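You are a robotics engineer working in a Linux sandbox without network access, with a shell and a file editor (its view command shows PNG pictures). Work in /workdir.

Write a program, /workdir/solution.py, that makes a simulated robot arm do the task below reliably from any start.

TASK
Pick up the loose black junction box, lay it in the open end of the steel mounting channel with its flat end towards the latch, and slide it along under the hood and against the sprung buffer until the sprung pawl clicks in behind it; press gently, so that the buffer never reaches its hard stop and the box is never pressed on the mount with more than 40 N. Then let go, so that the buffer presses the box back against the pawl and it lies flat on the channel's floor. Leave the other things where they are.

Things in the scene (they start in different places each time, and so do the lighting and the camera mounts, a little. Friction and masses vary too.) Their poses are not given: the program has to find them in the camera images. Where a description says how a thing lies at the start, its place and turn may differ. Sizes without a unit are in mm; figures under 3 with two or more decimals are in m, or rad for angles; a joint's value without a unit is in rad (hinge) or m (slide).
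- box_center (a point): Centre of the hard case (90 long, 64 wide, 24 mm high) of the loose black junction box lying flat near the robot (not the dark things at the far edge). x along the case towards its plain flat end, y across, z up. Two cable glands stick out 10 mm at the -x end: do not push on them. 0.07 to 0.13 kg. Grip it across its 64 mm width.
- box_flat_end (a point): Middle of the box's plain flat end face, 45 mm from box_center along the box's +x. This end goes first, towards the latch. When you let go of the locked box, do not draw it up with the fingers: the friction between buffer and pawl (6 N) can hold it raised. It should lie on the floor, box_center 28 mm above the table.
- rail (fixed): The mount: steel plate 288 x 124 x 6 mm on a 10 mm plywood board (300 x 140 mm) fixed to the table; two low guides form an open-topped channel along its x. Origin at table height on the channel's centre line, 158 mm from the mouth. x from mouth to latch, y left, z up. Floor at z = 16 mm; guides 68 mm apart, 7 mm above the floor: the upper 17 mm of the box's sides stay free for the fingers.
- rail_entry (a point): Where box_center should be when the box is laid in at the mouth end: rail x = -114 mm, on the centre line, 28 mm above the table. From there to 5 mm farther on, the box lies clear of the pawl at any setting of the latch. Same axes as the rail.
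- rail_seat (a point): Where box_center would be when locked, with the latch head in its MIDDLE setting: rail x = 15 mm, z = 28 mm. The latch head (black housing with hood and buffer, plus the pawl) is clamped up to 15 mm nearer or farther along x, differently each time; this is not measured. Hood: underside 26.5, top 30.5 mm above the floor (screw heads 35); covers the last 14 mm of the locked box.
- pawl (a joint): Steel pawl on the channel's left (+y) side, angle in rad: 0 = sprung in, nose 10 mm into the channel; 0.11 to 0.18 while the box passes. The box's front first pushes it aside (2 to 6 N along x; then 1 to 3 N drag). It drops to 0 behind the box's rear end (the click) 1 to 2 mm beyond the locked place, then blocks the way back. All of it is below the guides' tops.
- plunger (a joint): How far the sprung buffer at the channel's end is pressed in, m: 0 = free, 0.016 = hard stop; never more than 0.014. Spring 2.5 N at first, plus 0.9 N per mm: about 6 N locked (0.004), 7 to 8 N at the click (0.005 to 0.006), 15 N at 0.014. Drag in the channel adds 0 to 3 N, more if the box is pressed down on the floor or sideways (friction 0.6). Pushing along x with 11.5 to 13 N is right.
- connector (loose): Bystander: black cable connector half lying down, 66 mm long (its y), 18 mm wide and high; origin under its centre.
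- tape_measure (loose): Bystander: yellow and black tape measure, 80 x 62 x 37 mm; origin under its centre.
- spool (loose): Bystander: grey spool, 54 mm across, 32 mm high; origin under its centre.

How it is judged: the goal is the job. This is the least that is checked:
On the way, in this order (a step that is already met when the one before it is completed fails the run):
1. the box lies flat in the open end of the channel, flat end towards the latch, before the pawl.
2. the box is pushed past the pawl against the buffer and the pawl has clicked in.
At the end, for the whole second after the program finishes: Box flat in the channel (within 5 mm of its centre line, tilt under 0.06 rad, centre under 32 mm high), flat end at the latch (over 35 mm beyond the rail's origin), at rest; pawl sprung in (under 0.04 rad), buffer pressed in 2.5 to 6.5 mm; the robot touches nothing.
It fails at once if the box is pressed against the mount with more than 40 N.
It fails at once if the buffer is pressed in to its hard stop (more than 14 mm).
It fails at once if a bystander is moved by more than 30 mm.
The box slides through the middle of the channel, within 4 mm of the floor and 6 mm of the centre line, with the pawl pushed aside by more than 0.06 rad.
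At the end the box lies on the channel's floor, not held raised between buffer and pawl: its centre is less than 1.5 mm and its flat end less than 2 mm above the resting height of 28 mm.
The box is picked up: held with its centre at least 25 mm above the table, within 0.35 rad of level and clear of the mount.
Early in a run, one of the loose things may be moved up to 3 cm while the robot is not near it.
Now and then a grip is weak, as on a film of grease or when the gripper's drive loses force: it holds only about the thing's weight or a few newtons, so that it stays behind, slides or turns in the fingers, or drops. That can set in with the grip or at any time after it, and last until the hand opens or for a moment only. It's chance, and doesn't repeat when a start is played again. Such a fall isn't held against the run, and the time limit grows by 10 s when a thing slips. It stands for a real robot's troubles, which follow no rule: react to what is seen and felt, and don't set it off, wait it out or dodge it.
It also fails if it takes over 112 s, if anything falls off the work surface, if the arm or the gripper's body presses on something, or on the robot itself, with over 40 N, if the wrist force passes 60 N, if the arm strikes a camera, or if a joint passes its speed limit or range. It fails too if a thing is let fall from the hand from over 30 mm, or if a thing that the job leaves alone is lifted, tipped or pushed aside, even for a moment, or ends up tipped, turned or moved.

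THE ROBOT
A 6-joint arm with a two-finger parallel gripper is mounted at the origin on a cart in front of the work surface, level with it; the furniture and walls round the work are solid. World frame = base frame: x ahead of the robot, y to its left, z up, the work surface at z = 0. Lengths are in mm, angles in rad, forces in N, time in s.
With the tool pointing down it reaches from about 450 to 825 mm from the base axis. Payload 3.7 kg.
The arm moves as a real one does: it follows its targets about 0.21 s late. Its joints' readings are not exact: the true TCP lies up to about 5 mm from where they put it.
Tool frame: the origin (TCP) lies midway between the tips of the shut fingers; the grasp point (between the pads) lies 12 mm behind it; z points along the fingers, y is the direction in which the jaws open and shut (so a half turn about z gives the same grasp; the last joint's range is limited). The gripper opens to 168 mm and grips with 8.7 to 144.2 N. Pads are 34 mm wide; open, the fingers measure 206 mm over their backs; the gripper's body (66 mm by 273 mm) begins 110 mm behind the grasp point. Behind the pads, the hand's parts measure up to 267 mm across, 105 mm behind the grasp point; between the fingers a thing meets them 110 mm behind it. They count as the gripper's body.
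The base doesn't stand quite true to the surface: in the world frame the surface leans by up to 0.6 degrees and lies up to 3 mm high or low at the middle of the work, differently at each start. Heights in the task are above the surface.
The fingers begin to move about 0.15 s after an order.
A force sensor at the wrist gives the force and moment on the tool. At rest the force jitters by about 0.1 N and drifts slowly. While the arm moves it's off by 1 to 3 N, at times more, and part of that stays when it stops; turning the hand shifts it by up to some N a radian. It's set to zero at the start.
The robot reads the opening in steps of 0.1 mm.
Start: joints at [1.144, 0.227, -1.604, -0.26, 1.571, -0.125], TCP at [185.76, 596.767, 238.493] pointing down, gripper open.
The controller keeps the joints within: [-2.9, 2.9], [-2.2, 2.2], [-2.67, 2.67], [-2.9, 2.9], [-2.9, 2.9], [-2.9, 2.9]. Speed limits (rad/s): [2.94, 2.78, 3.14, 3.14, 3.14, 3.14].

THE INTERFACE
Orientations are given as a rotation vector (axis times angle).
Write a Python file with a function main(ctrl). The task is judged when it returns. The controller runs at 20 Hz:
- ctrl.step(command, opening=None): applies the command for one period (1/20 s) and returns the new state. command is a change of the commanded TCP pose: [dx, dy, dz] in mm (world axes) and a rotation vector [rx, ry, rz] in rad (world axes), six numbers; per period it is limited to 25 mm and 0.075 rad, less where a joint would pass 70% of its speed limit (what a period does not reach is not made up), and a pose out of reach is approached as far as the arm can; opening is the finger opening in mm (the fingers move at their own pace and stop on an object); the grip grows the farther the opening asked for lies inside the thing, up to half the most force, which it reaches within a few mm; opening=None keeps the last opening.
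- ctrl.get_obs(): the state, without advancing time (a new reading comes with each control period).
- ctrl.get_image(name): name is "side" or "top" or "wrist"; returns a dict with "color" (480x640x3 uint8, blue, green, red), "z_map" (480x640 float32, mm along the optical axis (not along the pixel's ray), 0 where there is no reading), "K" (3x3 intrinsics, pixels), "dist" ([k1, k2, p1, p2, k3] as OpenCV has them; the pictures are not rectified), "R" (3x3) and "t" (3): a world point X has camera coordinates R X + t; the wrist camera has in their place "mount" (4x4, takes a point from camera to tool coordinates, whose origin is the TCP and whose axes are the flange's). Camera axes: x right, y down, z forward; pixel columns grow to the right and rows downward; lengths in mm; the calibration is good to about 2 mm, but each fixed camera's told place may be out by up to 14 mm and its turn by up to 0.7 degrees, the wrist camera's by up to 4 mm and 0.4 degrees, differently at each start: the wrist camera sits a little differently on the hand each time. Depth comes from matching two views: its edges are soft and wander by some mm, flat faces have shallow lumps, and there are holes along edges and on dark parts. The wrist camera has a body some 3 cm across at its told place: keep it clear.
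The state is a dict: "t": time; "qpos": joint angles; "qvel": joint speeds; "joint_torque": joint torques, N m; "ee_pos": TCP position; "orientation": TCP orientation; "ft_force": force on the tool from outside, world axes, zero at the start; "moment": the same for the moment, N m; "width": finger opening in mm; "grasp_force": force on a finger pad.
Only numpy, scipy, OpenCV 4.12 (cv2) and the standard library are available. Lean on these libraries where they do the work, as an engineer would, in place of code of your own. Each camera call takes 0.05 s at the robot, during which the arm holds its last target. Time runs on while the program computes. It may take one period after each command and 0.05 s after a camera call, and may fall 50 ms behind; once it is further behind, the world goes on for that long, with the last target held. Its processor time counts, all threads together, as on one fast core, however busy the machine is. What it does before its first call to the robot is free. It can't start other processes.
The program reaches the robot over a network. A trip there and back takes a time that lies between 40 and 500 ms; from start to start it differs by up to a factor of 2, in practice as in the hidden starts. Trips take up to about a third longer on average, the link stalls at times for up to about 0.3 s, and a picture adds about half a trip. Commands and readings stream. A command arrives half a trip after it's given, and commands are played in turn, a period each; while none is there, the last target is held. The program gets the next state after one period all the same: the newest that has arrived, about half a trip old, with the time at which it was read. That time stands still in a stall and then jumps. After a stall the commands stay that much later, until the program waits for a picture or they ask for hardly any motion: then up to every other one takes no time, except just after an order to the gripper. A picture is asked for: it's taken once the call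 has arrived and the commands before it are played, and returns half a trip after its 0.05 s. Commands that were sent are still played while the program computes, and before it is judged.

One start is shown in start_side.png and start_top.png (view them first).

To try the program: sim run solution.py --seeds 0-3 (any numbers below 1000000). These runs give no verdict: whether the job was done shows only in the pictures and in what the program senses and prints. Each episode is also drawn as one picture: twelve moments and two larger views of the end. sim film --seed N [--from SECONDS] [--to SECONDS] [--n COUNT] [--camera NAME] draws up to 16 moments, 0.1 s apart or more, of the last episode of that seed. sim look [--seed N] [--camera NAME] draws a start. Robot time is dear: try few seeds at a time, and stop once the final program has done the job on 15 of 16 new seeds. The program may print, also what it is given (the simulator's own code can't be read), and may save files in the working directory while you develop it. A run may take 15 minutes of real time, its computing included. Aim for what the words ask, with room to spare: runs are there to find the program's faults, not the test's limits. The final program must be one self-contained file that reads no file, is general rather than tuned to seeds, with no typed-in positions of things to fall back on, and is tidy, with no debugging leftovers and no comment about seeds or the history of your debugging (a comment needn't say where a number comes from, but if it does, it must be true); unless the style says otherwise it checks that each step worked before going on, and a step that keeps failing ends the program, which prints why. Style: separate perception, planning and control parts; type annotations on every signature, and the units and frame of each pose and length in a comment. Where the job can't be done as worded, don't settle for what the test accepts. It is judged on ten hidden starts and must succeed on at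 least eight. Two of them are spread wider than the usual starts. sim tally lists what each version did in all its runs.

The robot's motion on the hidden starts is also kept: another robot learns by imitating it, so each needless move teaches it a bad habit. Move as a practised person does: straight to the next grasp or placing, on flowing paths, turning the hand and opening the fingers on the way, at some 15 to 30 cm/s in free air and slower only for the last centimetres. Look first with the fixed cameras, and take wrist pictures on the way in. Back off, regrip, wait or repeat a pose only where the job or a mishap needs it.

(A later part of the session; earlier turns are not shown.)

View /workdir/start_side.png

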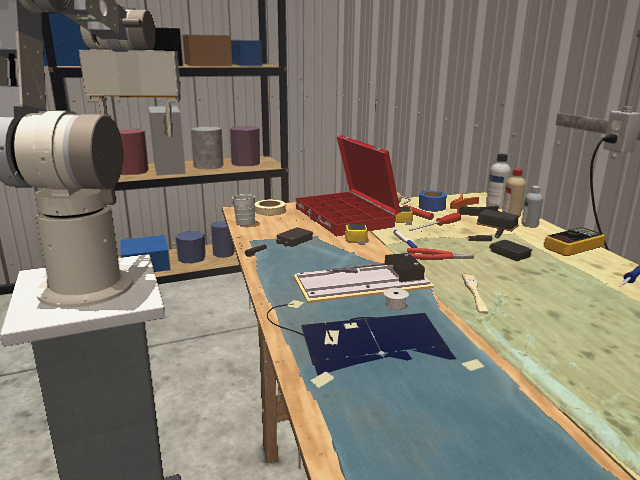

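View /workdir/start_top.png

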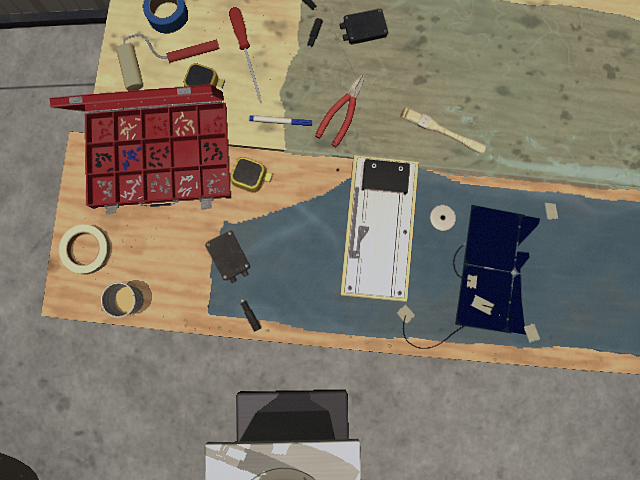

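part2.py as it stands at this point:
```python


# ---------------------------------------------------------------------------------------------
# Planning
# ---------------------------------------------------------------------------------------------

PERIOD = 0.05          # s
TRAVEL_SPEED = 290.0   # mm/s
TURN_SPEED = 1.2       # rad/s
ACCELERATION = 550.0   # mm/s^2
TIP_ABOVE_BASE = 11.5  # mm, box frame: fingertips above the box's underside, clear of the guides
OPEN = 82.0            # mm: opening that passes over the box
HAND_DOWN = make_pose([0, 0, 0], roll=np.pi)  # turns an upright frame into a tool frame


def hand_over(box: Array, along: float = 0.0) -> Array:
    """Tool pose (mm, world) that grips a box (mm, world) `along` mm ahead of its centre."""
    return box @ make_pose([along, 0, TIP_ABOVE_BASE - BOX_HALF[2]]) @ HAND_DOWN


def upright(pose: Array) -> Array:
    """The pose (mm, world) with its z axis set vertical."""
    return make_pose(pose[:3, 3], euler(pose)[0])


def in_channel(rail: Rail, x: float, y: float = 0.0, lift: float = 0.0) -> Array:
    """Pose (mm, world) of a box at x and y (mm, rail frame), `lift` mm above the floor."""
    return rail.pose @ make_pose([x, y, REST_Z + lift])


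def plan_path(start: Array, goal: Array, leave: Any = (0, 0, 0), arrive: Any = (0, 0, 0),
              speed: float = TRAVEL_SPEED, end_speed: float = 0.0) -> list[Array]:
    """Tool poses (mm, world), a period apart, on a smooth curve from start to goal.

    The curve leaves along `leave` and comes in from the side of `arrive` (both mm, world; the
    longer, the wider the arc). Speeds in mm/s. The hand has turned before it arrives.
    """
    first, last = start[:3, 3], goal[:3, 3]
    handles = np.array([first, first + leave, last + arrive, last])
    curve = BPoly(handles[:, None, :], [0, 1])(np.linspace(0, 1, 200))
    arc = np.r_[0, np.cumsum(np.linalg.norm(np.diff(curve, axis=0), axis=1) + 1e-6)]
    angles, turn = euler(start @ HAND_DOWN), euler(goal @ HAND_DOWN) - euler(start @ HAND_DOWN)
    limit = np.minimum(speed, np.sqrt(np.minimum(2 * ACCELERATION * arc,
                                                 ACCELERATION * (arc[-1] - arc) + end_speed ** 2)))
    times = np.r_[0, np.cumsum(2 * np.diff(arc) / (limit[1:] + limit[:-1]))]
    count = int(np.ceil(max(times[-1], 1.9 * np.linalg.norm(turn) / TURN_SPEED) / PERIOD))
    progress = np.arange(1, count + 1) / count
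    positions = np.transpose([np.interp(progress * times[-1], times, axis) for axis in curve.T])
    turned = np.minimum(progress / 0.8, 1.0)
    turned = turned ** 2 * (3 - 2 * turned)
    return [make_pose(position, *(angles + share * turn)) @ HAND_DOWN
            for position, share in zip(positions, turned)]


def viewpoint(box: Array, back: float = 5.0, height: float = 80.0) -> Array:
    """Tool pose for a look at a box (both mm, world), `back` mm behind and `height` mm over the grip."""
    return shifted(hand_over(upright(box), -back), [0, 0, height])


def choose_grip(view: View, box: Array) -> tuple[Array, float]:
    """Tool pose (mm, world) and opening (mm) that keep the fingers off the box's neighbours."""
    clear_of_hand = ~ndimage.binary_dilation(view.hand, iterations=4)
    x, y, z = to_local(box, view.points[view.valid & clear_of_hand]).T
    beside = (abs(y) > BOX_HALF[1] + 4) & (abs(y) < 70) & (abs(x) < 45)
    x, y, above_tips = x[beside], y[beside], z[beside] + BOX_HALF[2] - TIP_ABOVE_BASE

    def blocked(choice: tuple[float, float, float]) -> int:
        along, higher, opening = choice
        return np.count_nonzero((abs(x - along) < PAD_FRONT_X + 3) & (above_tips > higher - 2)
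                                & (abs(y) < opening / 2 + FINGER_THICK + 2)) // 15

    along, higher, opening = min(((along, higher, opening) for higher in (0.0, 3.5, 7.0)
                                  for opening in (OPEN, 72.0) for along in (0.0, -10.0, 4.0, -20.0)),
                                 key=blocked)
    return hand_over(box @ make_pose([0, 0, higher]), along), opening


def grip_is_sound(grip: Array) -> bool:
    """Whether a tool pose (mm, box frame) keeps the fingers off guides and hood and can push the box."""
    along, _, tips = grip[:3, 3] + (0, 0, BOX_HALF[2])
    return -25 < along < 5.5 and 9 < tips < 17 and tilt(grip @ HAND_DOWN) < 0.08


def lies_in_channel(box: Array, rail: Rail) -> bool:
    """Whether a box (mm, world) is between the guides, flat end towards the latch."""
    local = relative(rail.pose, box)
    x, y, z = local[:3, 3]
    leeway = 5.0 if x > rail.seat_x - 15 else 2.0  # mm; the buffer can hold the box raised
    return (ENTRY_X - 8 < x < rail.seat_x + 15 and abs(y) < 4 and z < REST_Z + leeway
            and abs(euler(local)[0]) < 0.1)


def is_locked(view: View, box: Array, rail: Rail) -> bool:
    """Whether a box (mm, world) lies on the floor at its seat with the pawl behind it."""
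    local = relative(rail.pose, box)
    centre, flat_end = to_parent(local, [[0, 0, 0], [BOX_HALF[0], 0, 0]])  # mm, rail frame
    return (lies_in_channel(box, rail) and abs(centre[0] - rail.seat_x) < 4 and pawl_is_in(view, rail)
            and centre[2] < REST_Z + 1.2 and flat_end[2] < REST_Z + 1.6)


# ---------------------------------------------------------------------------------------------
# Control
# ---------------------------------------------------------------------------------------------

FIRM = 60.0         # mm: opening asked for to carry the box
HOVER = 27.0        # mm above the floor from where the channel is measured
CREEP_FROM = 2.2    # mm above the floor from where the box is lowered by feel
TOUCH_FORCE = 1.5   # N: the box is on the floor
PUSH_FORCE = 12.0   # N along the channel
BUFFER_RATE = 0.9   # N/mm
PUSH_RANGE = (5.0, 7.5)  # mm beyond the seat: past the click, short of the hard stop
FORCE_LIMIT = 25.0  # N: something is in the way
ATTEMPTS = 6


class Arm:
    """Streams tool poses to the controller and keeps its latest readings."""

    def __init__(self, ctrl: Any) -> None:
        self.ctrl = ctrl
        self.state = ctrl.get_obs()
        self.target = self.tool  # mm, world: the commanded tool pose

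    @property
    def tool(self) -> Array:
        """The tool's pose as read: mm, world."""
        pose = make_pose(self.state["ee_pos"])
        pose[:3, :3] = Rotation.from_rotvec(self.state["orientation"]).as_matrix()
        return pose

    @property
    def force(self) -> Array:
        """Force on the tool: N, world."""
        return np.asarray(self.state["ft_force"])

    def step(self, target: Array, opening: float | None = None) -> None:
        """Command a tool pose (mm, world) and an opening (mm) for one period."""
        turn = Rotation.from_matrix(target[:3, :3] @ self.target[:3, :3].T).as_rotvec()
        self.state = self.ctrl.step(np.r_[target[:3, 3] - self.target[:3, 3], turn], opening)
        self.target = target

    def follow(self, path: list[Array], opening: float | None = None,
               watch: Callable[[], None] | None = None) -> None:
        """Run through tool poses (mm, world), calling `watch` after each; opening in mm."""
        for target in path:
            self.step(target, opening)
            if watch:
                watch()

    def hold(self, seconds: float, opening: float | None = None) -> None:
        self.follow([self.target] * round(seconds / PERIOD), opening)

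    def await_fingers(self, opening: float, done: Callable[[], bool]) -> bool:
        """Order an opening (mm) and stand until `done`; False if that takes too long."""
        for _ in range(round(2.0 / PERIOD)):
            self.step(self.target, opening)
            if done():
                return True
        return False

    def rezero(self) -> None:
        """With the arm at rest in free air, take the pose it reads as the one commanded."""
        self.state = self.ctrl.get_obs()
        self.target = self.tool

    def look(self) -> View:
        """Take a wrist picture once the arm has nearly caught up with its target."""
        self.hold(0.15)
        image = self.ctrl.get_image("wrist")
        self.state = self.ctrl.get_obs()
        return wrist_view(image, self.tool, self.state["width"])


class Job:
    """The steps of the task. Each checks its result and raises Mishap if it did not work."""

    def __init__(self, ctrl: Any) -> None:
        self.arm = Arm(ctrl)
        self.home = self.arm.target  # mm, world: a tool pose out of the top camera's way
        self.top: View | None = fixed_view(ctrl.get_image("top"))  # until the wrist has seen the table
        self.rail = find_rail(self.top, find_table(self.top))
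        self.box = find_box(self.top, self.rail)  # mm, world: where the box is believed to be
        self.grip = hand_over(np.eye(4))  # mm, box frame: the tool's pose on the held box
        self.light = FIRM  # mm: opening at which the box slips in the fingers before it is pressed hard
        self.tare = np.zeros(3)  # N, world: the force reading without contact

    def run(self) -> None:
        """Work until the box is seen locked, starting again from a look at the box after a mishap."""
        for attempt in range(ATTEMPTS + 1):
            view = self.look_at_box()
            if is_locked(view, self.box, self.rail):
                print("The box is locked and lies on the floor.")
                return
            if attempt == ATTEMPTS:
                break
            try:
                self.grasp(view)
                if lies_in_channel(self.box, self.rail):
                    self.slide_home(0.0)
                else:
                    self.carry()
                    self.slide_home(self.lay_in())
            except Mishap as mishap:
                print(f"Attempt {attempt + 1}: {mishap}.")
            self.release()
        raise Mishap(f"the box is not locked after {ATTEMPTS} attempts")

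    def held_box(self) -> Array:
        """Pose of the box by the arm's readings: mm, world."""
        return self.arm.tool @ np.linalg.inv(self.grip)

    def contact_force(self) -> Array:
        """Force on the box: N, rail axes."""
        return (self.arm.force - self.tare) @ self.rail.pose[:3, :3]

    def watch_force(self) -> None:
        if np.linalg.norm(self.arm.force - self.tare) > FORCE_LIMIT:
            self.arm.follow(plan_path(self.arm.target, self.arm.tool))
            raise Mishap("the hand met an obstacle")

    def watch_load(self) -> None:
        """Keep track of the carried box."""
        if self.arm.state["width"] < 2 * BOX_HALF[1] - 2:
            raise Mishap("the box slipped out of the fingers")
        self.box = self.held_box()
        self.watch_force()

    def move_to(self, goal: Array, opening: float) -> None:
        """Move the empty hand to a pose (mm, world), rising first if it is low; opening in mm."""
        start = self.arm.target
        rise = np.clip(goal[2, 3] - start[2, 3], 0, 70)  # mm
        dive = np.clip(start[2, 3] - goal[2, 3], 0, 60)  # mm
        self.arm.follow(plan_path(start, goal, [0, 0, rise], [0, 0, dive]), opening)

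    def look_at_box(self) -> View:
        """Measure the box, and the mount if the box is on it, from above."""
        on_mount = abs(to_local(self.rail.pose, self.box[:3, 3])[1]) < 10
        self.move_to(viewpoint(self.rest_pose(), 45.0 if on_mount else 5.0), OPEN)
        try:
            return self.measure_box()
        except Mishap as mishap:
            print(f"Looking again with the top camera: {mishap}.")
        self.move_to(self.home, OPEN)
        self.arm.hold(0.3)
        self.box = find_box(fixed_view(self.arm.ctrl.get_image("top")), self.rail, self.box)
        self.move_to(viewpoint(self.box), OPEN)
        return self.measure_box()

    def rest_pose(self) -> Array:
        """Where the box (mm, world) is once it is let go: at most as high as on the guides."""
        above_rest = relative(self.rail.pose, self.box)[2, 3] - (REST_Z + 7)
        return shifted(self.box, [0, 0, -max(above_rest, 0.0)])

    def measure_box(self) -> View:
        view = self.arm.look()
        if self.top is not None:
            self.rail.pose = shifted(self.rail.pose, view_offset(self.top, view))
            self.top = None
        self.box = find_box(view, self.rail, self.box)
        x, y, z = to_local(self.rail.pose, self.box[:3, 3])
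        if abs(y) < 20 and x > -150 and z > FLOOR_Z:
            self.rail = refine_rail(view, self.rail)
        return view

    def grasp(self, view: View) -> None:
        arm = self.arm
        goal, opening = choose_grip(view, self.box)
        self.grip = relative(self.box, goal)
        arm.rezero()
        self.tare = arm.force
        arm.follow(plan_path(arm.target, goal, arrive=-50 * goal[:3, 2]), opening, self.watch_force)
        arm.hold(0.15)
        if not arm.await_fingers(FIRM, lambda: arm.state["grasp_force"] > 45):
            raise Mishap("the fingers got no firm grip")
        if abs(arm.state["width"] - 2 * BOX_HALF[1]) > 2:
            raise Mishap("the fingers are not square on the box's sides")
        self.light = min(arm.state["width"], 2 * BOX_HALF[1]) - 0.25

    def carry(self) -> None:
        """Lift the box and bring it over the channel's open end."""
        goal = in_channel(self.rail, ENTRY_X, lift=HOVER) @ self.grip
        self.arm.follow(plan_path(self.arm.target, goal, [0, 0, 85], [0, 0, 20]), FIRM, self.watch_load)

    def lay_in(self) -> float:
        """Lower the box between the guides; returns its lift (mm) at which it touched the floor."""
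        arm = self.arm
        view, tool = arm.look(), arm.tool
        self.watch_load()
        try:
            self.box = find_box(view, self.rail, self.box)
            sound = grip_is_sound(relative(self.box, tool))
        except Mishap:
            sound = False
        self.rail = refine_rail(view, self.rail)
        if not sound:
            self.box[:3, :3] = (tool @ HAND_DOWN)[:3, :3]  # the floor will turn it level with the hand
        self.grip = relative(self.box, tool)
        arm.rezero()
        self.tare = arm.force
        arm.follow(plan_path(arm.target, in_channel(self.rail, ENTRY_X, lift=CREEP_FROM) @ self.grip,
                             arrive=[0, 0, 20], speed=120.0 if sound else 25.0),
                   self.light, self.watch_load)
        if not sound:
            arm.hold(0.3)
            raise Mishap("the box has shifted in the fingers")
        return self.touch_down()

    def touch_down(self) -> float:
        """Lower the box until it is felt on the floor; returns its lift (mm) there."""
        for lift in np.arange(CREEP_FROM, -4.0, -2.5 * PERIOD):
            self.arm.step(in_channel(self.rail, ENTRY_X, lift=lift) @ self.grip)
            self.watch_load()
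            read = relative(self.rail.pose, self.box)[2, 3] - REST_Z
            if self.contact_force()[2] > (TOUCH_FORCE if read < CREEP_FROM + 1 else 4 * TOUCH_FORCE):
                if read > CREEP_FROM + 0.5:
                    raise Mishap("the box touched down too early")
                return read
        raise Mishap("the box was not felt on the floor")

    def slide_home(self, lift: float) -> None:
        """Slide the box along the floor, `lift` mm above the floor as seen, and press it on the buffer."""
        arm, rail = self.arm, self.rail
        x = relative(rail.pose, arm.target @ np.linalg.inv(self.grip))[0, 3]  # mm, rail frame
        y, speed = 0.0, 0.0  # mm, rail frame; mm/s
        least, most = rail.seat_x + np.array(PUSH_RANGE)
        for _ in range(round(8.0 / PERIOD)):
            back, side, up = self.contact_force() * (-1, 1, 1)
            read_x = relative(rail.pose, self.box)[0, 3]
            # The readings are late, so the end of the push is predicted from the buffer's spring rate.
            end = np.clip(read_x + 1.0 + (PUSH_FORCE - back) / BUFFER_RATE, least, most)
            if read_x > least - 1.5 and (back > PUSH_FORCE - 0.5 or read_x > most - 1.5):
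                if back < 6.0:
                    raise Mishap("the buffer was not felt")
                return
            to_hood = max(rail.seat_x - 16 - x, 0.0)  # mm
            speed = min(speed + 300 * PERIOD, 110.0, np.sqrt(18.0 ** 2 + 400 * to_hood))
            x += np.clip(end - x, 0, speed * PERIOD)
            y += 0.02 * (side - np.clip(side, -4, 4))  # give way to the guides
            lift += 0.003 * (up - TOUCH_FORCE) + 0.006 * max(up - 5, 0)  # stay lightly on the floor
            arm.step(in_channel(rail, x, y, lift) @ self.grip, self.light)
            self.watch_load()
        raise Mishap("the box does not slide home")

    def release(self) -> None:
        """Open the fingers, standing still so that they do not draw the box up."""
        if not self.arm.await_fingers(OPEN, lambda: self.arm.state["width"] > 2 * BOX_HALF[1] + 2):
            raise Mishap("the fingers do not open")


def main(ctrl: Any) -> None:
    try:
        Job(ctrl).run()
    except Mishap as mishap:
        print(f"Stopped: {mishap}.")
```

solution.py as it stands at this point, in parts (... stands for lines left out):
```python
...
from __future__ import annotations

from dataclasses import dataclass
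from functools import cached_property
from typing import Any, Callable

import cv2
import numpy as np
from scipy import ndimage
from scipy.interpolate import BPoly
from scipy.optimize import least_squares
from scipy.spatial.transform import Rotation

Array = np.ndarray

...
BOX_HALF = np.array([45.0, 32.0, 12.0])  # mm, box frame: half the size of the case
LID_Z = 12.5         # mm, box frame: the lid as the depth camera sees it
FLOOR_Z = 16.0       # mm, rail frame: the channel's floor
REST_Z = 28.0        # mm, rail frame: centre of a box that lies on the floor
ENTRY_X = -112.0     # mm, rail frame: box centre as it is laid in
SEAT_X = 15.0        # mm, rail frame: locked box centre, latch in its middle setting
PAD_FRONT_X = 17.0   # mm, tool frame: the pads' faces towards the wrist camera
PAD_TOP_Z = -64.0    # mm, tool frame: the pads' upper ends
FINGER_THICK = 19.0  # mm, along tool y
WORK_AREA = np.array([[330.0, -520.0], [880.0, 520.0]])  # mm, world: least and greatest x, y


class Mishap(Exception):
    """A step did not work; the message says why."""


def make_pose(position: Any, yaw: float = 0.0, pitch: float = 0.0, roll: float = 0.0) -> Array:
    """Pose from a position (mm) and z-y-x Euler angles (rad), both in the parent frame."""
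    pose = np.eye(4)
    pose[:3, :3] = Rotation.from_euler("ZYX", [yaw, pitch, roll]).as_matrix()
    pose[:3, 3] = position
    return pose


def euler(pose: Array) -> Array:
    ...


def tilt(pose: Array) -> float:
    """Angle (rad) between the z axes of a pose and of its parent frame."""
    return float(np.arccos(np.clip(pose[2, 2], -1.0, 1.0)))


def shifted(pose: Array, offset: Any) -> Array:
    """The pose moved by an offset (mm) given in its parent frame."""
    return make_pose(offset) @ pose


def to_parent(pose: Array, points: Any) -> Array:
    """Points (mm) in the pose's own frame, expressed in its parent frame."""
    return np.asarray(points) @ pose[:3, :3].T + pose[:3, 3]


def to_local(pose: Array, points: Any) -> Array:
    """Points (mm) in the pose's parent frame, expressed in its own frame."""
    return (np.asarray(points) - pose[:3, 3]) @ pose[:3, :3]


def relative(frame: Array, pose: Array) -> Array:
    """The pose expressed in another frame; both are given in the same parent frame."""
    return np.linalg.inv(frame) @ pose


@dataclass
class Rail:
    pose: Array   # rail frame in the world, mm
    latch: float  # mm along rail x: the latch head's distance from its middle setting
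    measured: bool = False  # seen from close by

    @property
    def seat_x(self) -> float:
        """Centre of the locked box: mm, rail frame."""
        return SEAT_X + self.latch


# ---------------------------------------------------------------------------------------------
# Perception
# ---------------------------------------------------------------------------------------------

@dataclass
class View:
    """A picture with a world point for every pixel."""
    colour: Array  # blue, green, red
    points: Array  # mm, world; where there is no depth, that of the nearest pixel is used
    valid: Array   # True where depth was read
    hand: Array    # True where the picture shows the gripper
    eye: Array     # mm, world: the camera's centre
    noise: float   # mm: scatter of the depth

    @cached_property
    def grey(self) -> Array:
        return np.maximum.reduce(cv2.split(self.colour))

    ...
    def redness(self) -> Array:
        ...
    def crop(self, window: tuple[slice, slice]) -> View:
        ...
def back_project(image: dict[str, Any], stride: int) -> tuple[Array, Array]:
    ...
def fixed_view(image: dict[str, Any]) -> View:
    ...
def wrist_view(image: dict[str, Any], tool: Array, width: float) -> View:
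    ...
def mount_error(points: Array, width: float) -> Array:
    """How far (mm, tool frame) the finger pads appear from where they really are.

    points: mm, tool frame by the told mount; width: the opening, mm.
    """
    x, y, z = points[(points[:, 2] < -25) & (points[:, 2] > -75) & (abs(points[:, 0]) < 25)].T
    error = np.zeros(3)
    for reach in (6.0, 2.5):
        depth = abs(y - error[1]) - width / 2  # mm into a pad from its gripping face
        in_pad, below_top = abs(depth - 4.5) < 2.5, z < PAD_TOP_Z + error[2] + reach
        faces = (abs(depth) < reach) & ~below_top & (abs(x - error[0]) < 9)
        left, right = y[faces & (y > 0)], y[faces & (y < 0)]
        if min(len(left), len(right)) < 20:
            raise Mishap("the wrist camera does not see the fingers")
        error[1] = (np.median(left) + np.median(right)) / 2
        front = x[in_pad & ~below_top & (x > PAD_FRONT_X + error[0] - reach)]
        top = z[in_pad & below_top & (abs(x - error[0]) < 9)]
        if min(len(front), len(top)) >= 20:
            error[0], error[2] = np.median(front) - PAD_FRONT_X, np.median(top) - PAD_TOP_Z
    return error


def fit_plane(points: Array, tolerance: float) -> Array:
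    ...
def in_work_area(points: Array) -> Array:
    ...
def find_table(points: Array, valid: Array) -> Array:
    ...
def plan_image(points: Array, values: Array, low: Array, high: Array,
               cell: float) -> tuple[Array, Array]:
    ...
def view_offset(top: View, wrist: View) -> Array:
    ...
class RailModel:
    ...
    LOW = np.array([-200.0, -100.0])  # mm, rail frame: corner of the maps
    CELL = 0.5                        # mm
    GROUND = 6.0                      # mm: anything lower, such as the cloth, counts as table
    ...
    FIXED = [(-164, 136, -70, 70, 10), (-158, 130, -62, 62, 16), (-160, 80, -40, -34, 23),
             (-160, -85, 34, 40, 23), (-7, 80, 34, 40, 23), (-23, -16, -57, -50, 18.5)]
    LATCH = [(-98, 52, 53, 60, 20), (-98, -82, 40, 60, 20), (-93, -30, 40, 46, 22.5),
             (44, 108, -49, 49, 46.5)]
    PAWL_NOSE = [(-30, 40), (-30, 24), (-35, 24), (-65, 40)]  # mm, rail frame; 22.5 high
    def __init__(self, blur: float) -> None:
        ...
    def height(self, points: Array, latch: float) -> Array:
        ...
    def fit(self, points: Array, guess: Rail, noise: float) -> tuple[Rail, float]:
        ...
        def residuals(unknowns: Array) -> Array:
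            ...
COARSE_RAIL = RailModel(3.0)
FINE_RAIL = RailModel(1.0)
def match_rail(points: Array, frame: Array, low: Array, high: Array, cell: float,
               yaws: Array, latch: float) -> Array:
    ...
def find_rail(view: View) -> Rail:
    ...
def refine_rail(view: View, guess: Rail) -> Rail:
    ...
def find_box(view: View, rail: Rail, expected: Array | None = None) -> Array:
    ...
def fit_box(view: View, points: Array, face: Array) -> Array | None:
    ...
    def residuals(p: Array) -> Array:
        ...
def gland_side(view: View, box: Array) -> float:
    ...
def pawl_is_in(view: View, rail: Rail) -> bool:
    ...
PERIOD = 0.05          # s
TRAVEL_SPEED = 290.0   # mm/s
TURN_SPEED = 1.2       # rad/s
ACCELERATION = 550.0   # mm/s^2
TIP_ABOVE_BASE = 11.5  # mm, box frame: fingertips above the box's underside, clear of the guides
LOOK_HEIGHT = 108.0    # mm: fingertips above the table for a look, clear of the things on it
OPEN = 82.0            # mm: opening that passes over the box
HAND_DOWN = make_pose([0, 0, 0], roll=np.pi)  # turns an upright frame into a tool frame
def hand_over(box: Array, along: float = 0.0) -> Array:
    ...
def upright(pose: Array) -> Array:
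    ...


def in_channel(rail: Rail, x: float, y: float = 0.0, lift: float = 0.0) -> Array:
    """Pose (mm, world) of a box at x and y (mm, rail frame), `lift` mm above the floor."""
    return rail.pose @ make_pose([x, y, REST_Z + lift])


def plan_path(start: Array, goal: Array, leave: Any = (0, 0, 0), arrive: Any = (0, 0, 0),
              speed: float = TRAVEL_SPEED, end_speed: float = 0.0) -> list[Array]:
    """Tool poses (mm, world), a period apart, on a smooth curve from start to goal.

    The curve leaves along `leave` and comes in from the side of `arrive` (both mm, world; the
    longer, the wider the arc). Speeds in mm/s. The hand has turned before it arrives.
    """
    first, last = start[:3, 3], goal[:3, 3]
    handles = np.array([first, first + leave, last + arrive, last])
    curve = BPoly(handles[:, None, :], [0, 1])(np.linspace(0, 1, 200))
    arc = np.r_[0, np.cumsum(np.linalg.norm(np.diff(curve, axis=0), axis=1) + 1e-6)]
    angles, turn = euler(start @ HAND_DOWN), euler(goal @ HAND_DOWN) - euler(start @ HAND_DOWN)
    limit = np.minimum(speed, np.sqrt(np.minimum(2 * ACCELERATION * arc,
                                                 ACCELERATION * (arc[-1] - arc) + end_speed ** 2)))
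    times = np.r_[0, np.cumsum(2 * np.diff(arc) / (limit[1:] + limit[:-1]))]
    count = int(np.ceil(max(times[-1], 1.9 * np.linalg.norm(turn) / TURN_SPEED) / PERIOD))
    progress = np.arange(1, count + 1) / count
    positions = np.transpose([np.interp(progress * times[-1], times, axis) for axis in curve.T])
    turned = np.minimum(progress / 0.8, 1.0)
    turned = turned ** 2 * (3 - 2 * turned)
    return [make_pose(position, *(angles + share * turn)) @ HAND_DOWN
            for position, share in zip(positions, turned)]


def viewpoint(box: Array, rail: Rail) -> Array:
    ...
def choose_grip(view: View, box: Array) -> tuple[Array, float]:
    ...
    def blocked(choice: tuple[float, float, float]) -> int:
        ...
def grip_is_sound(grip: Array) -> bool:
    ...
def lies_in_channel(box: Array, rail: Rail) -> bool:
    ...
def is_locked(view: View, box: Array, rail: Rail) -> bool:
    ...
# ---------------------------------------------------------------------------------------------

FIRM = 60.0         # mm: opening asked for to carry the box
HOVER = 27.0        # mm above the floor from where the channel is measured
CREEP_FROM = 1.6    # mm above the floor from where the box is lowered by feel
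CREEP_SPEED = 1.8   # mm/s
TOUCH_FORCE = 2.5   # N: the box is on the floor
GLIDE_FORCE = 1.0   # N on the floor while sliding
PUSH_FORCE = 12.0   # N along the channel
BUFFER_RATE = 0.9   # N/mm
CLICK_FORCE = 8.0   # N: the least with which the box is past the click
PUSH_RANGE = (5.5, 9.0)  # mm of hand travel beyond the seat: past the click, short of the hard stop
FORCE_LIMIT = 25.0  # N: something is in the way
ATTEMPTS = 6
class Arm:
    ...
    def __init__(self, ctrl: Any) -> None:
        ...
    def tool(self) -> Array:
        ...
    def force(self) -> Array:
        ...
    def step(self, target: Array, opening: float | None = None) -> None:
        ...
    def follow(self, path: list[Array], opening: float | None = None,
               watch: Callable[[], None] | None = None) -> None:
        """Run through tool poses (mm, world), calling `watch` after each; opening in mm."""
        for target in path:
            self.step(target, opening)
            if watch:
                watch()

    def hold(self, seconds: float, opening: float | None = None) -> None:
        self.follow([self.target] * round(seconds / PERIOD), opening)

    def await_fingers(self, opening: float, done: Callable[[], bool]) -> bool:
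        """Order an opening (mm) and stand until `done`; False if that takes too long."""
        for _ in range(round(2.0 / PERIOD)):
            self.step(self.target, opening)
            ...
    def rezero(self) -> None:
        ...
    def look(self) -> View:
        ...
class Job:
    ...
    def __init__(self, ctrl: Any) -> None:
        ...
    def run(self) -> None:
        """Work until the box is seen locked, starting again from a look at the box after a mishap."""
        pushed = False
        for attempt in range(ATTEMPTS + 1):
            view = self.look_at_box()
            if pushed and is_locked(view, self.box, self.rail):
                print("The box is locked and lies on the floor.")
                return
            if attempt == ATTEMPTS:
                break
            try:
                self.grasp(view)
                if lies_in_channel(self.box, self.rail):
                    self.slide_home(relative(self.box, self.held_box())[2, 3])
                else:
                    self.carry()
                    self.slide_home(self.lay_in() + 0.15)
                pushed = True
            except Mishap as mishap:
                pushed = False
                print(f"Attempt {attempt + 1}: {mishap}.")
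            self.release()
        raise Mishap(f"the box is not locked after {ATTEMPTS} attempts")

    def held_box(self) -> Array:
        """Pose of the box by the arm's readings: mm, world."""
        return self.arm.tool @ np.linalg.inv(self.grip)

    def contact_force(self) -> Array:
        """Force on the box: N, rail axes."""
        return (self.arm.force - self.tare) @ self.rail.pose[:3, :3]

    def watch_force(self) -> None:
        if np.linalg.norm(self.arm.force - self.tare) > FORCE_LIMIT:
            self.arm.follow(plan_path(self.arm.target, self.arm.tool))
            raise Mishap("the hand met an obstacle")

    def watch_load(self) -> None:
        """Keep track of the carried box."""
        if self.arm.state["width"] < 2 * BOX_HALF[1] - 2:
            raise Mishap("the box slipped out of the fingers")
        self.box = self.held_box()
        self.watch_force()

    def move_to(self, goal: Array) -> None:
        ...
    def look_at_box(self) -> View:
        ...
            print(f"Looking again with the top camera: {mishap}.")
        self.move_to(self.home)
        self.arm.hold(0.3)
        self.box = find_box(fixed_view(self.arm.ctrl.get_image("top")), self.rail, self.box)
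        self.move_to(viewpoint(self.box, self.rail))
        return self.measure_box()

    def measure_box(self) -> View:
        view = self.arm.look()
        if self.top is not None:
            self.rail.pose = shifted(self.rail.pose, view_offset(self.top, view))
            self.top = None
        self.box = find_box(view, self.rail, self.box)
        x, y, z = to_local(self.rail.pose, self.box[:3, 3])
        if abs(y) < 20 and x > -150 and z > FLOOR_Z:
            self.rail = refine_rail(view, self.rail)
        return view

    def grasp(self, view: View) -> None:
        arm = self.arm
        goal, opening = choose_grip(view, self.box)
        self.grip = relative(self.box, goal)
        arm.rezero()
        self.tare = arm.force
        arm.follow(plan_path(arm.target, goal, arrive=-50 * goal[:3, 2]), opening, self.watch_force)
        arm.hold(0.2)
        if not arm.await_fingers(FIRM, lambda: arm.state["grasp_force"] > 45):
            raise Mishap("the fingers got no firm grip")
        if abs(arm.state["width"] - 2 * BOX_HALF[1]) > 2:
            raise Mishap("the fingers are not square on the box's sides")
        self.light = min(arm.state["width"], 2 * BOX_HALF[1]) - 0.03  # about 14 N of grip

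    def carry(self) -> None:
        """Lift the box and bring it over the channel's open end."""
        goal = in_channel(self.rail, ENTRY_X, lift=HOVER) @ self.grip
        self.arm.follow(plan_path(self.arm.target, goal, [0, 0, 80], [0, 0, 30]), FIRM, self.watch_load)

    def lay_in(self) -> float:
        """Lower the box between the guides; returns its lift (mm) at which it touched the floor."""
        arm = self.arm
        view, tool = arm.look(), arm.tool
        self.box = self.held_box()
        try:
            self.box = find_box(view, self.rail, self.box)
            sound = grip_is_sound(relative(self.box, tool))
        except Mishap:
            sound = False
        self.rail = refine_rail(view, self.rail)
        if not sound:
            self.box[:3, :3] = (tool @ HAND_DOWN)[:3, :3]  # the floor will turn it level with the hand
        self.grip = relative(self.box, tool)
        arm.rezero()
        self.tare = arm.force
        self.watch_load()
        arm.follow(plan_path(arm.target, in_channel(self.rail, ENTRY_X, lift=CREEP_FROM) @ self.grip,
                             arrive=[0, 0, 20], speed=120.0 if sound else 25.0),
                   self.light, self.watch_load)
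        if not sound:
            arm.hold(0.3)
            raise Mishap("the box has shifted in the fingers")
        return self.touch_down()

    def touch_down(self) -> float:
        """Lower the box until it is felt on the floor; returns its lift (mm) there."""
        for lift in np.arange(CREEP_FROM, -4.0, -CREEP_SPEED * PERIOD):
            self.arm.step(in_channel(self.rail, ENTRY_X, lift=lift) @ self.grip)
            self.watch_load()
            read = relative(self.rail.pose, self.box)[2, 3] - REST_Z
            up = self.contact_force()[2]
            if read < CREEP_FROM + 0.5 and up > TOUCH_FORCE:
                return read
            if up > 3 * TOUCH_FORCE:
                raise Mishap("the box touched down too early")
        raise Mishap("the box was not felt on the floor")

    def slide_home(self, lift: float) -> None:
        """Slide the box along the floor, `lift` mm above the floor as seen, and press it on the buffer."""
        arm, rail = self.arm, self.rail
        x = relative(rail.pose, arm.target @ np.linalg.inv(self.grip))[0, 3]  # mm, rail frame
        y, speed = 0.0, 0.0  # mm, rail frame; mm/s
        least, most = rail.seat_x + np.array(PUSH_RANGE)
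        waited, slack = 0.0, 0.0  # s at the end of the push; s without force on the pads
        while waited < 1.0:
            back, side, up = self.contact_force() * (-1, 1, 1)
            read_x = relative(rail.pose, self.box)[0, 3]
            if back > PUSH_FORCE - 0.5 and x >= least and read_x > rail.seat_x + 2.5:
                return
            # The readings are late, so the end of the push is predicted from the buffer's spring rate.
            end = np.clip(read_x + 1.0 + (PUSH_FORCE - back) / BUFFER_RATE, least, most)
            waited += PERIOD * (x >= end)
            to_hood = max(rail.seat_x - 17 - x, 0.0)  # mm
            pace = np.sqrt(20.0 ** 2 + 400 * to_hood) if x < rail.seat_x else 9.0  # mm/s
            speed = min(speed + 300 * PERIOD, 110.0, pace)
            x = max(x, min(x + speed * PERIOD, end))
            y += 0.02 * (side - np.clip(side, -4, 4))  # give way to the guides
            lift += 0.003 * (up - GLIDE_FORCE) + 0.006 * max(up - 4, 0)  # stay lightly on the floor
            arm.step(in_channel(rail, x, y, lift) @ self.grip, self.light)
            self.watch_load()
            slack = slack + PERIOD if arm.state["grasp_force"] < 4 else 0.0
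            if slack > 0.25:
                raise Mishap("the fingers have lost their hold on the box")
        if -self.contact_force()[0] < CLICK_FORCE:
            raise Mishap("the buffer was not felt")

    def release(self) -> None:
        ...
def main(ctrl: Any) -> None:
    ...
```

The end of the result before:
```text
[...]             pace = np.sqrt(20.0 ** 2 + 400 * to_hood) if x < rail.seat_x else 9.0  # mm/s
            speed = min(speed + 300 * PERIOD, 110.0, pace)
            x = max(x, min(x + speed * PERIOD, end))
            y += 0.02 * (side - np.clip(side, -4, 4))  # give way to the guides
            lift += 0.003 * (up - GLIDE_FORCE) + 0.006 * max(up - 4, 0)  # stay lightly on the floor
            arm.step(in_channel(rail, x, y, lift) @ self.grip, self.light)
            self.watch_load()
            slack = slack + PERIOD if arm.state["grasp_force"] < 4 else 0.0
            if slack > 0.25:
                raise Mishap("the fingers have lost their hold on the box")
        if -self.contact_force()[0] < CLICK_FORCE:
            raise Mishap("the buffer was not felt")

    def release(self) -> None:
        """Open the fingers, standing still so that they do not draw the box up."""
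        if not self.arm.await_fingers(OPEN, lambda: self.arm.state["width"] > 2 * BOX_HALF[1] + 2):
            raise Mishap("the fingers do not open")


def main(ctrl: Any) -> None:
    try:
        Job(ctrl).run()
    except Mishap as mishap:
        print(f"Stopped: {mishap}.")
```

```bash
cd /workdir; python3 - <<'E'
s=open('solution.py').read()
def rep(a,b):
    global s
    assert s.count(a)==1,(a,s.count(a)); s=s.replace(a,b)
a=s.index("    def carry(self)");b=s.index("    def touch_down")
s=s[:a]+'''    def carry(self) -> None:
        """Bring the box over the channel's open end and measure both; failing that, put it back."""
        arm, picked = self.arm, self.arm.tool
        goal = in_channel(self.rail, ENTRY_X, lift=HOVER) @ self.grip
        try:
            arm.follow(plan_path(arm.target, goal, [0, 0, 80], [0, 0, 30]), FIRM, self.watch_load)
            self.measure_over_channel()
        except Mishap:
            if self.holds_box():
                arm.follow(plan_path(arm.target, shifted(picked, [0, 0, 4]), [0, 0, 30], [0, 0, 80],
                                     speed=150.0), self.light, self.watch_load)
                arm.hold(0.3)
            raise

    def measure_over_channel(self) -> None:
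        """Measure the held box and the mount in one picture, so that the camera's errors cancel."""
        view, tool = self.arm.look(), self.arm.tool
        self.watch_load()
        self.grip = relative(find_box(view, self.rail, self.box), tool)
        self.rail = refine_rail(view, Rail(self.rail.pose, self.rail.latch))
        self.arm.rezero()
        self.tare = self.arm.force
        self.watch_load()

    def lay_in(self) -> float:
        """Lower the box between the guides; returns its lift (mm) at which it touched the floor."""
        arm = self.arm
        sound = grip_is_sound(self.grip)
        if not sound:  # keep the hand upright: the floor turns the box level in the light grip
            self.grip = HAND_DOWN @ make_pose(-to_local(self.grip, [0, 0, 0]))
        goal = in_channel(self.rail, ENTRY_X, lift=CREEP_FROM) @ self.grip
        arm.follow(plan_path(arm.target, goal, arrive=[0, 0, 20], speed=120.0 if sound else 25.0),
                   self.light, self.watch_load)
        if not sound:
            arm.hold(0.3)
            raise Mishap("the box has shifted in the fingers")
        return self.touch_down()

'''+s[b:]
rep('''        if self.arm.state["width"] < 2 * BOX_HALF[1] - 2:
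            raise Mishap("the box slipped''','''        if not self.holds_box():
            raise Mishap("the box slipped''')
rep('''        if abs(arm.state["width"] - 2 * BOX_HALF[1]) > 2:
''','''        if not self.holds_box():
''')
rep('''    def held_box(self)''','''    def holds_box(self) -> bool:
        """Whether the fingers stand as far apart as the box is wide."""
        return abs(self.arm.state["width"] - 2 * BOX_HALF[1]) < 2

    def held_box(self)''')
rep("self.lay_in() + 0.15)","self.lay_in())")
rep('''                return read
''','''                return read + up / FLOOR_STIFFNESS
''')
rep("GLIDE_FORCE = 1.0 ","FLOOR_STIFFNESS = 14.0  # N/mm: of the arm pressing the box on the floor\nGLIDE_FORCE = 1.0 ")
rep("read + up / FLOOR_STIFFNESS","read + TOUCH_FORCE / FLOOR_STIFFNESS")
rep('''                print("The box is locked and lies on the floor.")
''','''                height = relative(self.rail.pose, self.box)[2, 3]  # mm, rail frame
                print(f"The box is locked, its centre {height:.1f} mm above the table.")
''')
rep('''    def hold(self, seconds: float, opening: float | None = None) -> None:
        self.follow([self.target] * round(seconds / PERIOD), opening)''','''    def hold(self, seconds: float) -> None:
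        self.follow([self.target] * round(seconds / PERIOD))''')
rep('''    def watch_force(self) -> None:
''','''    def watch_force(self) -> None:
        """Take the load off the hand if it presses hard on something."""
''')
rep('''    def measure_box(self) -> View:
''','''    def measure_box(self) -> View:
        """Update the box and the mount from a wrist picture, which is returned."""
''')
rep('''    def grasp(self, view: View) -> None:
''','''    def grasp(self, view: View) -> None:
        """Go down from the look and grip the box across its width."""
''')
rep('''    def grey(self) -> Array:
''','''    def grey(self) -> Array:
        """The brightest colour channel."""
''')
rep('''        if -self.contact_force()[0] < CLICK_FORCE:
            raise Mishap("the buffer was not felt")
''','''        push = -self.contact_force()[0]  # N
        if push < CLICK_FORCE:
            raise Mishap("the buffer was not felt")
        print(f"Pushed home with {push:.1f} N.")
''')
rep('''read_x > rail.seat_x + 2.5:
                return
''','''read_x > rail.seat_x + 2.5:
                break
''')
rep('''    error = np.zeros(3)
    for reach in (6.0, 2.5):''','''    error = np.zeros(3)
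    for reach in (6.0, 2.5):  # mm: a wide, then a narrow search round each face''')
rep("def plan_path(start: Array, goal: Array, leave: Any = (0, 0, 0), arrive: Any = (0, 0, 0),\n              speed: float = TRAVEL_SPEED, end_speed: float = 0.0)","def plan_path(start: Array, goal: Array, leave: Any = (0, 0, 0), arrive: Any = (0, 0, 0),\n              speed: float = TRAVEL_SPEED)")
rep('''np.sqrt(np.minimum(2 * ACCELERATION * arc,
                                                 ACCELERATION * (arc[-1] - arc) + end_speed ** 2)))''','''np.sqrt(ACCELERATION * np.minimum(2 * arc, arc[-1] - arc)))  # mm/s''')
rep("Speeds in mm/s.","Speed in mm/s.")
s=s.replace(": Any = (0, 0, 0)",": ArrayLike = (0, 0, 0)").replace("position: Any","position: ArrayLike").replace("offset: Any","offset: ArrayLike").replace("points: Any","points: ArrayLike").replace("from scipy import ndimage","from numpy.typing import ArrayLike\nfrom scipy import ndimage")
open('solution.py','w').write(s)
E
sed -n 310,500p solution.py; awk 'length>110' solution.py
python3 -c "
from solution import *
b=make_pose([1,2,3],0.1,.3,0);t=make_pose([4,1,0],.1)@HAND_DOWN;g=relative(b,t)
b2=b.copy();b2[:3,:3]=(t@HAND_DOWN)[:3,:3];print(abs(relative(b2,t)-HAND_DOWN @ make_pose(-to_local(g,[0,0,0]))).max())"
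```

```text
    grid = np.c_[np.mgrid[-half:half + 1, -half:half + 1].reshape(2, -1).T * cell,
                 np.zeros((2 * half + 1) ** 2)]
    best_cost, best = np.inf, frame
    for yaw in yaws:
        at = to_local(make_pose([0, 0, 0], yaw), grid)
        model = COARSE_RAIL.height(at, latch).reshape(2 * half + 1, -1).astype(np.float32)
        mask = ((abs(at[:, 0] + 14) < 162) & (abs(at[:, 1]) < 82)).reshape(model.shape).astype(np.float32)
        squares, product, model_squares, count = (
            cv2.matchTemplate(field, kernel * mask, cv2.TM_CCORR)
            for field, kernel in ((heights ** 2, 1), (heights, model), (seen, model ** 2), (seen, 1)))
        cost = (squares - 2 * product + model_squares) / np.maximum(count, 1)
        cost[count < 0.6 * count.max()] = np.inf
        if cost.min() < best_cost:
            index = np.array(np.unravel_index(cost.argmin(), cost.shape))
            best_cost, best = cost.min(), frame @ make_pose([*(low + (index + half + 0.5) * cell), 0], yaw)
    return best


def find_rail(view: View) -> Rail:
    """Search the work area of a fixed camera's view for the mount."""
    points, table = view.points[view.valid], find_table(view.points, view.valid)
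    level = table @ make_pose(-table[:3, 3] * (1, 1, 0))  # the table's plane, under the world's origin
    pose = match_rail(points, level, WORK_AREA[0] - 180, WORK_AREA[1] + 150, 10.0,
                      np.arange(-np.pi, np.pi, 0.15), 0.0)
    rail, _ = COARSE_RAIL.fit(points, Rail(pose, 0.0), view.noise)
    rail, agreeing = COARSE_RAIL.fit(points, rail, view.noise)
    if agreeing < 0.7:
        raise Mishap("the top camera does not show the mount")
    return rail


def refine_rail(view: View, guess: Rail) -> Rail:
    """Measure the mount in a wrist view by its low parts: plate, guides and pawl."""
    x, y, z = np.moveaxis(to_local(guess.pose, view.points), 2, 0)
    floor = z[view.valid & (abs(y) < 50) & (abs(x + 60) < 80) & (abs(z - FLOOR_Z) < 15)]
    if len(floor) < 200:
        raise Mishap("the channel is not in view")
    floor_z = np.median(floor)  # mm, in the guessed rail frame
    hidden = ndimage.binary_dilation((z > floor_z + 12) | view.hand, iterations=4)
    points = view.points[view.valid & ~hidden & (x < 34 + guess.latch)]
    pose = guess.pose @ make_pose([0, 0, floor_z - FLOOR_Z])
    if not guess.measured:
        reach = np.full(2, 180.0 + 21.0)  # mm: the model's half size and the search radius
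        pose = match_rail(points, pose, -reach, reach, 3.0, np.zeros(1), guess.latch)
    rail, agreeing = FINE_RAIL.fit(points, Rail(pose, guess.latch, guess.measured), view.noise)
    if agreeing < 0.75 or abs(rail.latch - guess.latch) > 8:
        raise Mishap("the wrist picture does not match the mount")
    rail.measured = True
    return rail


def find_box(view: View, rail: Rail, expected: Array | None = None) -> Array:
    """Pose (mm, world) of the box.

    Of several dark cases, the one closest to the expected pose (mm, world) is taken; with no
    expectation, the one closest to the robot that lies flat on the table.
    """
    points = cv2.GaussianBlur(view.points.astype(np.float32), (0, 0), 0.4 + 0.4 * view.noise)
    normal = np.cross(*np.gradient(points, axis=(0, 1)))  # its length is the pixel's area, mm^2
    area = np.linalg.norm(normal, axis=2)
    above_table = to_local(rail.pose, points)[..., 2]
    dark = view.grey < 0.85 * np.percentile(view.grey[::4, ::4], 75)
    facing_up = abs(normal[..., 2]) > 0.75 * area
    tops = (dark & facing_up & ~view.hand & (above_table > 12) & (above_table < 110)
            & in_work_area(points))
    labels, _ = ndimage.label(ndimage.binary_opening(tops, iterations=2))
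    areas = np.bincount(labels.ravel(), area.ravel())
    hood = to_parent(rail.pose, [77 + rail.latch, 0, 0])[:2]  # mm, world
    boxes = []
    for label, bounds in enumerate(ndimage.find_objects(labels), start=1):
        if 1500 < areas[label] < 8000:
            window = tuple(slice(max(b.start - 20, 0), b.stop + 20) for b in bounds)
            box = fit_box(view.crop(window), points[window], labels[window] == label)
            if box is not None and np.linalg.norm(box[:2, 3] - hood) > 40:
                boxes.append(box)
    if not boxes:
        raise Mishap("the box is not in view")
    if expected is None:
        box = min(boxes, key=lambda pose: np.linalg.norm(pose[:2, 3])
                  + 30 * abs(relative(rail.pose, pose)[2, 3] - BOX_HALF[2]))
        prior = 0.0
    else:
        box = min(boxes, key=lambda pose: np.linalg.norm(pose[:2, 3] - expected[:2, 3]))
        prior = 0.3 * box[:3, 0] @ expected[:3, 0]
    return box if gland_side(view, box) + prior > 0 else box @ make_pose([0, 0, 0], np.pi)


def fit_box(view: View, points: Array, face: Array) -> Array | None:
    """Pose (mm, world) of the box whose lid holds the pixels `face`; None if it is another thing.

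    points: the view's smoothed points, mm, world.
    """
    plane = fit_plane(points[face], 1.0)
    local = to_local(plane, points)
    lid = (abs(local[..., 2]) < 1 + 3 * view.noise) & ndimage.binary_dilation(face, iterations=4)
    lid = ndimage.binary_fill_holes(lid)
    covered = ndimage.binary_dilation((local[..., 2] > 1 + 3 * view.noise) | view.hand, iterations=4,
                                      border_value=1)
    eye = to_local(plane, view.eye)
    on_plane = eye[:2] + (local[..., :2] - eye[:2]) * eye[2] / (eye[2] - local[..., 2:])
    rim = on_plane[lid & ~ndimage.binary_erosion(lid) & ~covered]  # mm, in the plane
    if len(rim) < 30:
        return None
    centre, _, degrees = cv2.minAreaRect(on_plane[lid].astype(np.float32))

    def residuals(p: Array) -> Array:
        corner = 4.0  # mm, radius
        flat = to_local(make_pose([p[0], p[1], 0], p[2] / 50), np.c_[rim, np.zeros(len(rim))])
        beyond = abs(flat[:, :2]) - (BOX_HALF[:2] - corner)
        return (np.linalg.norm(np.maximum(beyond, 0), axis=1) + np.minimum(beyond.max(axis=1), 0)
                - corner - p[3])

    found = min((least_squares(residuals, [*centre, 50 * (np.radians(degrees) + turn), 0.0],
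                               loss="soft_l1", ftol=1e-4, max_nfev=20) for turn in (0, np.pi / 2)),
                key=lambda result: result.cost)
    if abs(found.x[3]) > 2.5 + view.noise or np.median(abs(found.fun)) > 0.8 + 0.5 * view.noise:
        return None
    return plane @ make_pose([*found.x[:2], -LID_Z], found.x[2] / 50)


def gland_side(view: View, box: Array) -> float:
    """Evidence that the glands are at the -x end of a box pose (mm, world): from -1 to 1."""
    x, y, z = np.moveaxis(to_local(box, view.points), 2, 0)
    lid = view.grey[(abs(x) < 40) & (abs(y) < 27) & (z > 6)]
    gland = (view.grey < np.percentile(lid, 60)) & (abs(z + 1) < 10)
    shares = [gland[zone].mean() if zone.any() else 0.0 for zone in
              ((abs(x - end) < 4) & (abs(abs(y) - 14) < 5) & (z < 15) for end in (-51, 51))]
    return float(shares[0] - shares[1])


def pawl_is_in(view: View, rail: Rail) -> bool:
    """Whether the pawl's nose is seen standing in the channel."""
    x, y, z = to_local(rail.pose, view.points[view.valid]).T
    behind_box = rail.seat_x - BOX_HALF[0] - x  # mm
    strip = (abs(behind_box - 14) < 5) & (z < FLOOR_Z + 12)
    raised = y[strip & (z > FLOOR_Z + 4) & (abs(y - 34) < 12)]
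    floor = y[strip & (z < FLOOR_Z + 3) & (abs(y - 30) < 8)]
    if min(len(raised), len(floor)) < 5:
        return False
    ramp_y = np.percentile(np.r_[raised, floor], 100 * len(floor) / (len(floor) + len(raised)))  # mm
    return bool(ramp_y < 33.5)  # about 30 mm when sprung in


# ---------------------------------------------------------------------------------------------
# Planning
# ---------------------------------------------------------------------------------------------

PERIOD = 0.05          # s
TRAVEL_SPEED = 290.0   # mm/s
TURN_SPEED = 1.2       # rad/s
ACCELERATION = 550.0   # mm/s^2
TIP_ABOVE_BASE = 11.5  # mm, box frame: fingertips above the box's underside, clear of the guides
LOOK_HEIGHT = 108.0    # mm: fingertips above the table for a look, clear of the things on it
OPEN = 82.0            # mm: opening that passes over the box
HAND_DOWN = make_pose([0, 0, 0], roll=np.pi)  # turns an upright frame into a tool frame


def hand_over(box: Array, along: float = 0.0) -> Array:
    """Tool pose (mm, world) that grips a box (mm, world) `along` mm ahead of its centre."""
    return box @ make_pose([along, 0, TIP_ABOVE_BASE - BOX_HALF[2]]) @ HAND_DOWN


def upright(pose: Array) -> Array:
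    """The pose (mm, world) with its z axis set vertical."""
    return make_pose(pose[:3, 3], euler(pose)[0])


def in_channel(rail: Rail, x: float, y: float = 0.0, lift: float = 0.0) -> Array:
    """Pose (mm, world) of a box at x and y (mm, rail frame), `lift` mm above the floor."""
    return rail.pose @ make_pose([x, y, REST_Z + lift])


def plan_path(start: Array, goal: Array, leave: ArrayLike = (0, 0, 0), arrive: ArrayLike = (0, 0, 0),
              speed: float = TRAVEL_SPEED) -> list[Array]:
    """Tool poses (mm, world), a period apart, on a smooth curve from start to goal.

    The curve leaves along `leave` and comes in from the side of `arrive` (both mm, world; the
    longer, the wider the arc). Speed in mm/s. The hand has turned before it arrives.
    """
    first, last = start[:3, 3], goal[:3, 3]
    handles = np.array([first, first + leave, last + arrive, last])
    curve = BPoly(handles[:, None, :], [0, 1])(np.linspace(0, 1, 200))
    arc = np.r_[0, np.cumsum(np.linalg.norm(np.diff(curve, axis=0), axis=1) + 1e-6)]
    angles, turn = euler(start @ HAND_DOWN), euler(goal @ HAND_DOWN) - euler(start @ HAND_DOWN)
    limit = np.minimum(speed, np.sqrt(ACCELERATION * np.minimum(2 * arc, arc[-1] - arc)))  # mm/s
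    times = np.r_[0, np.cumsum(2 * np.diff(arc) / (limit[1:] + limit[:-1]))]
    count = int(np.ceil(max(times[-1], 1.9 * np.linalg.norm(turn) / TURN_SPEED) / PERIOD))
    progress = np.arange(1, count + 1) / count
    positions = np.transpose([np.interp(progress * times[-1], times, axis) for axis in curve.T])
    turned = np.minimum(progress / 0.8, 1.0)
    turned = turned ** 2 * (3 - 2 * turned)
1.3322676295501878e-15
```

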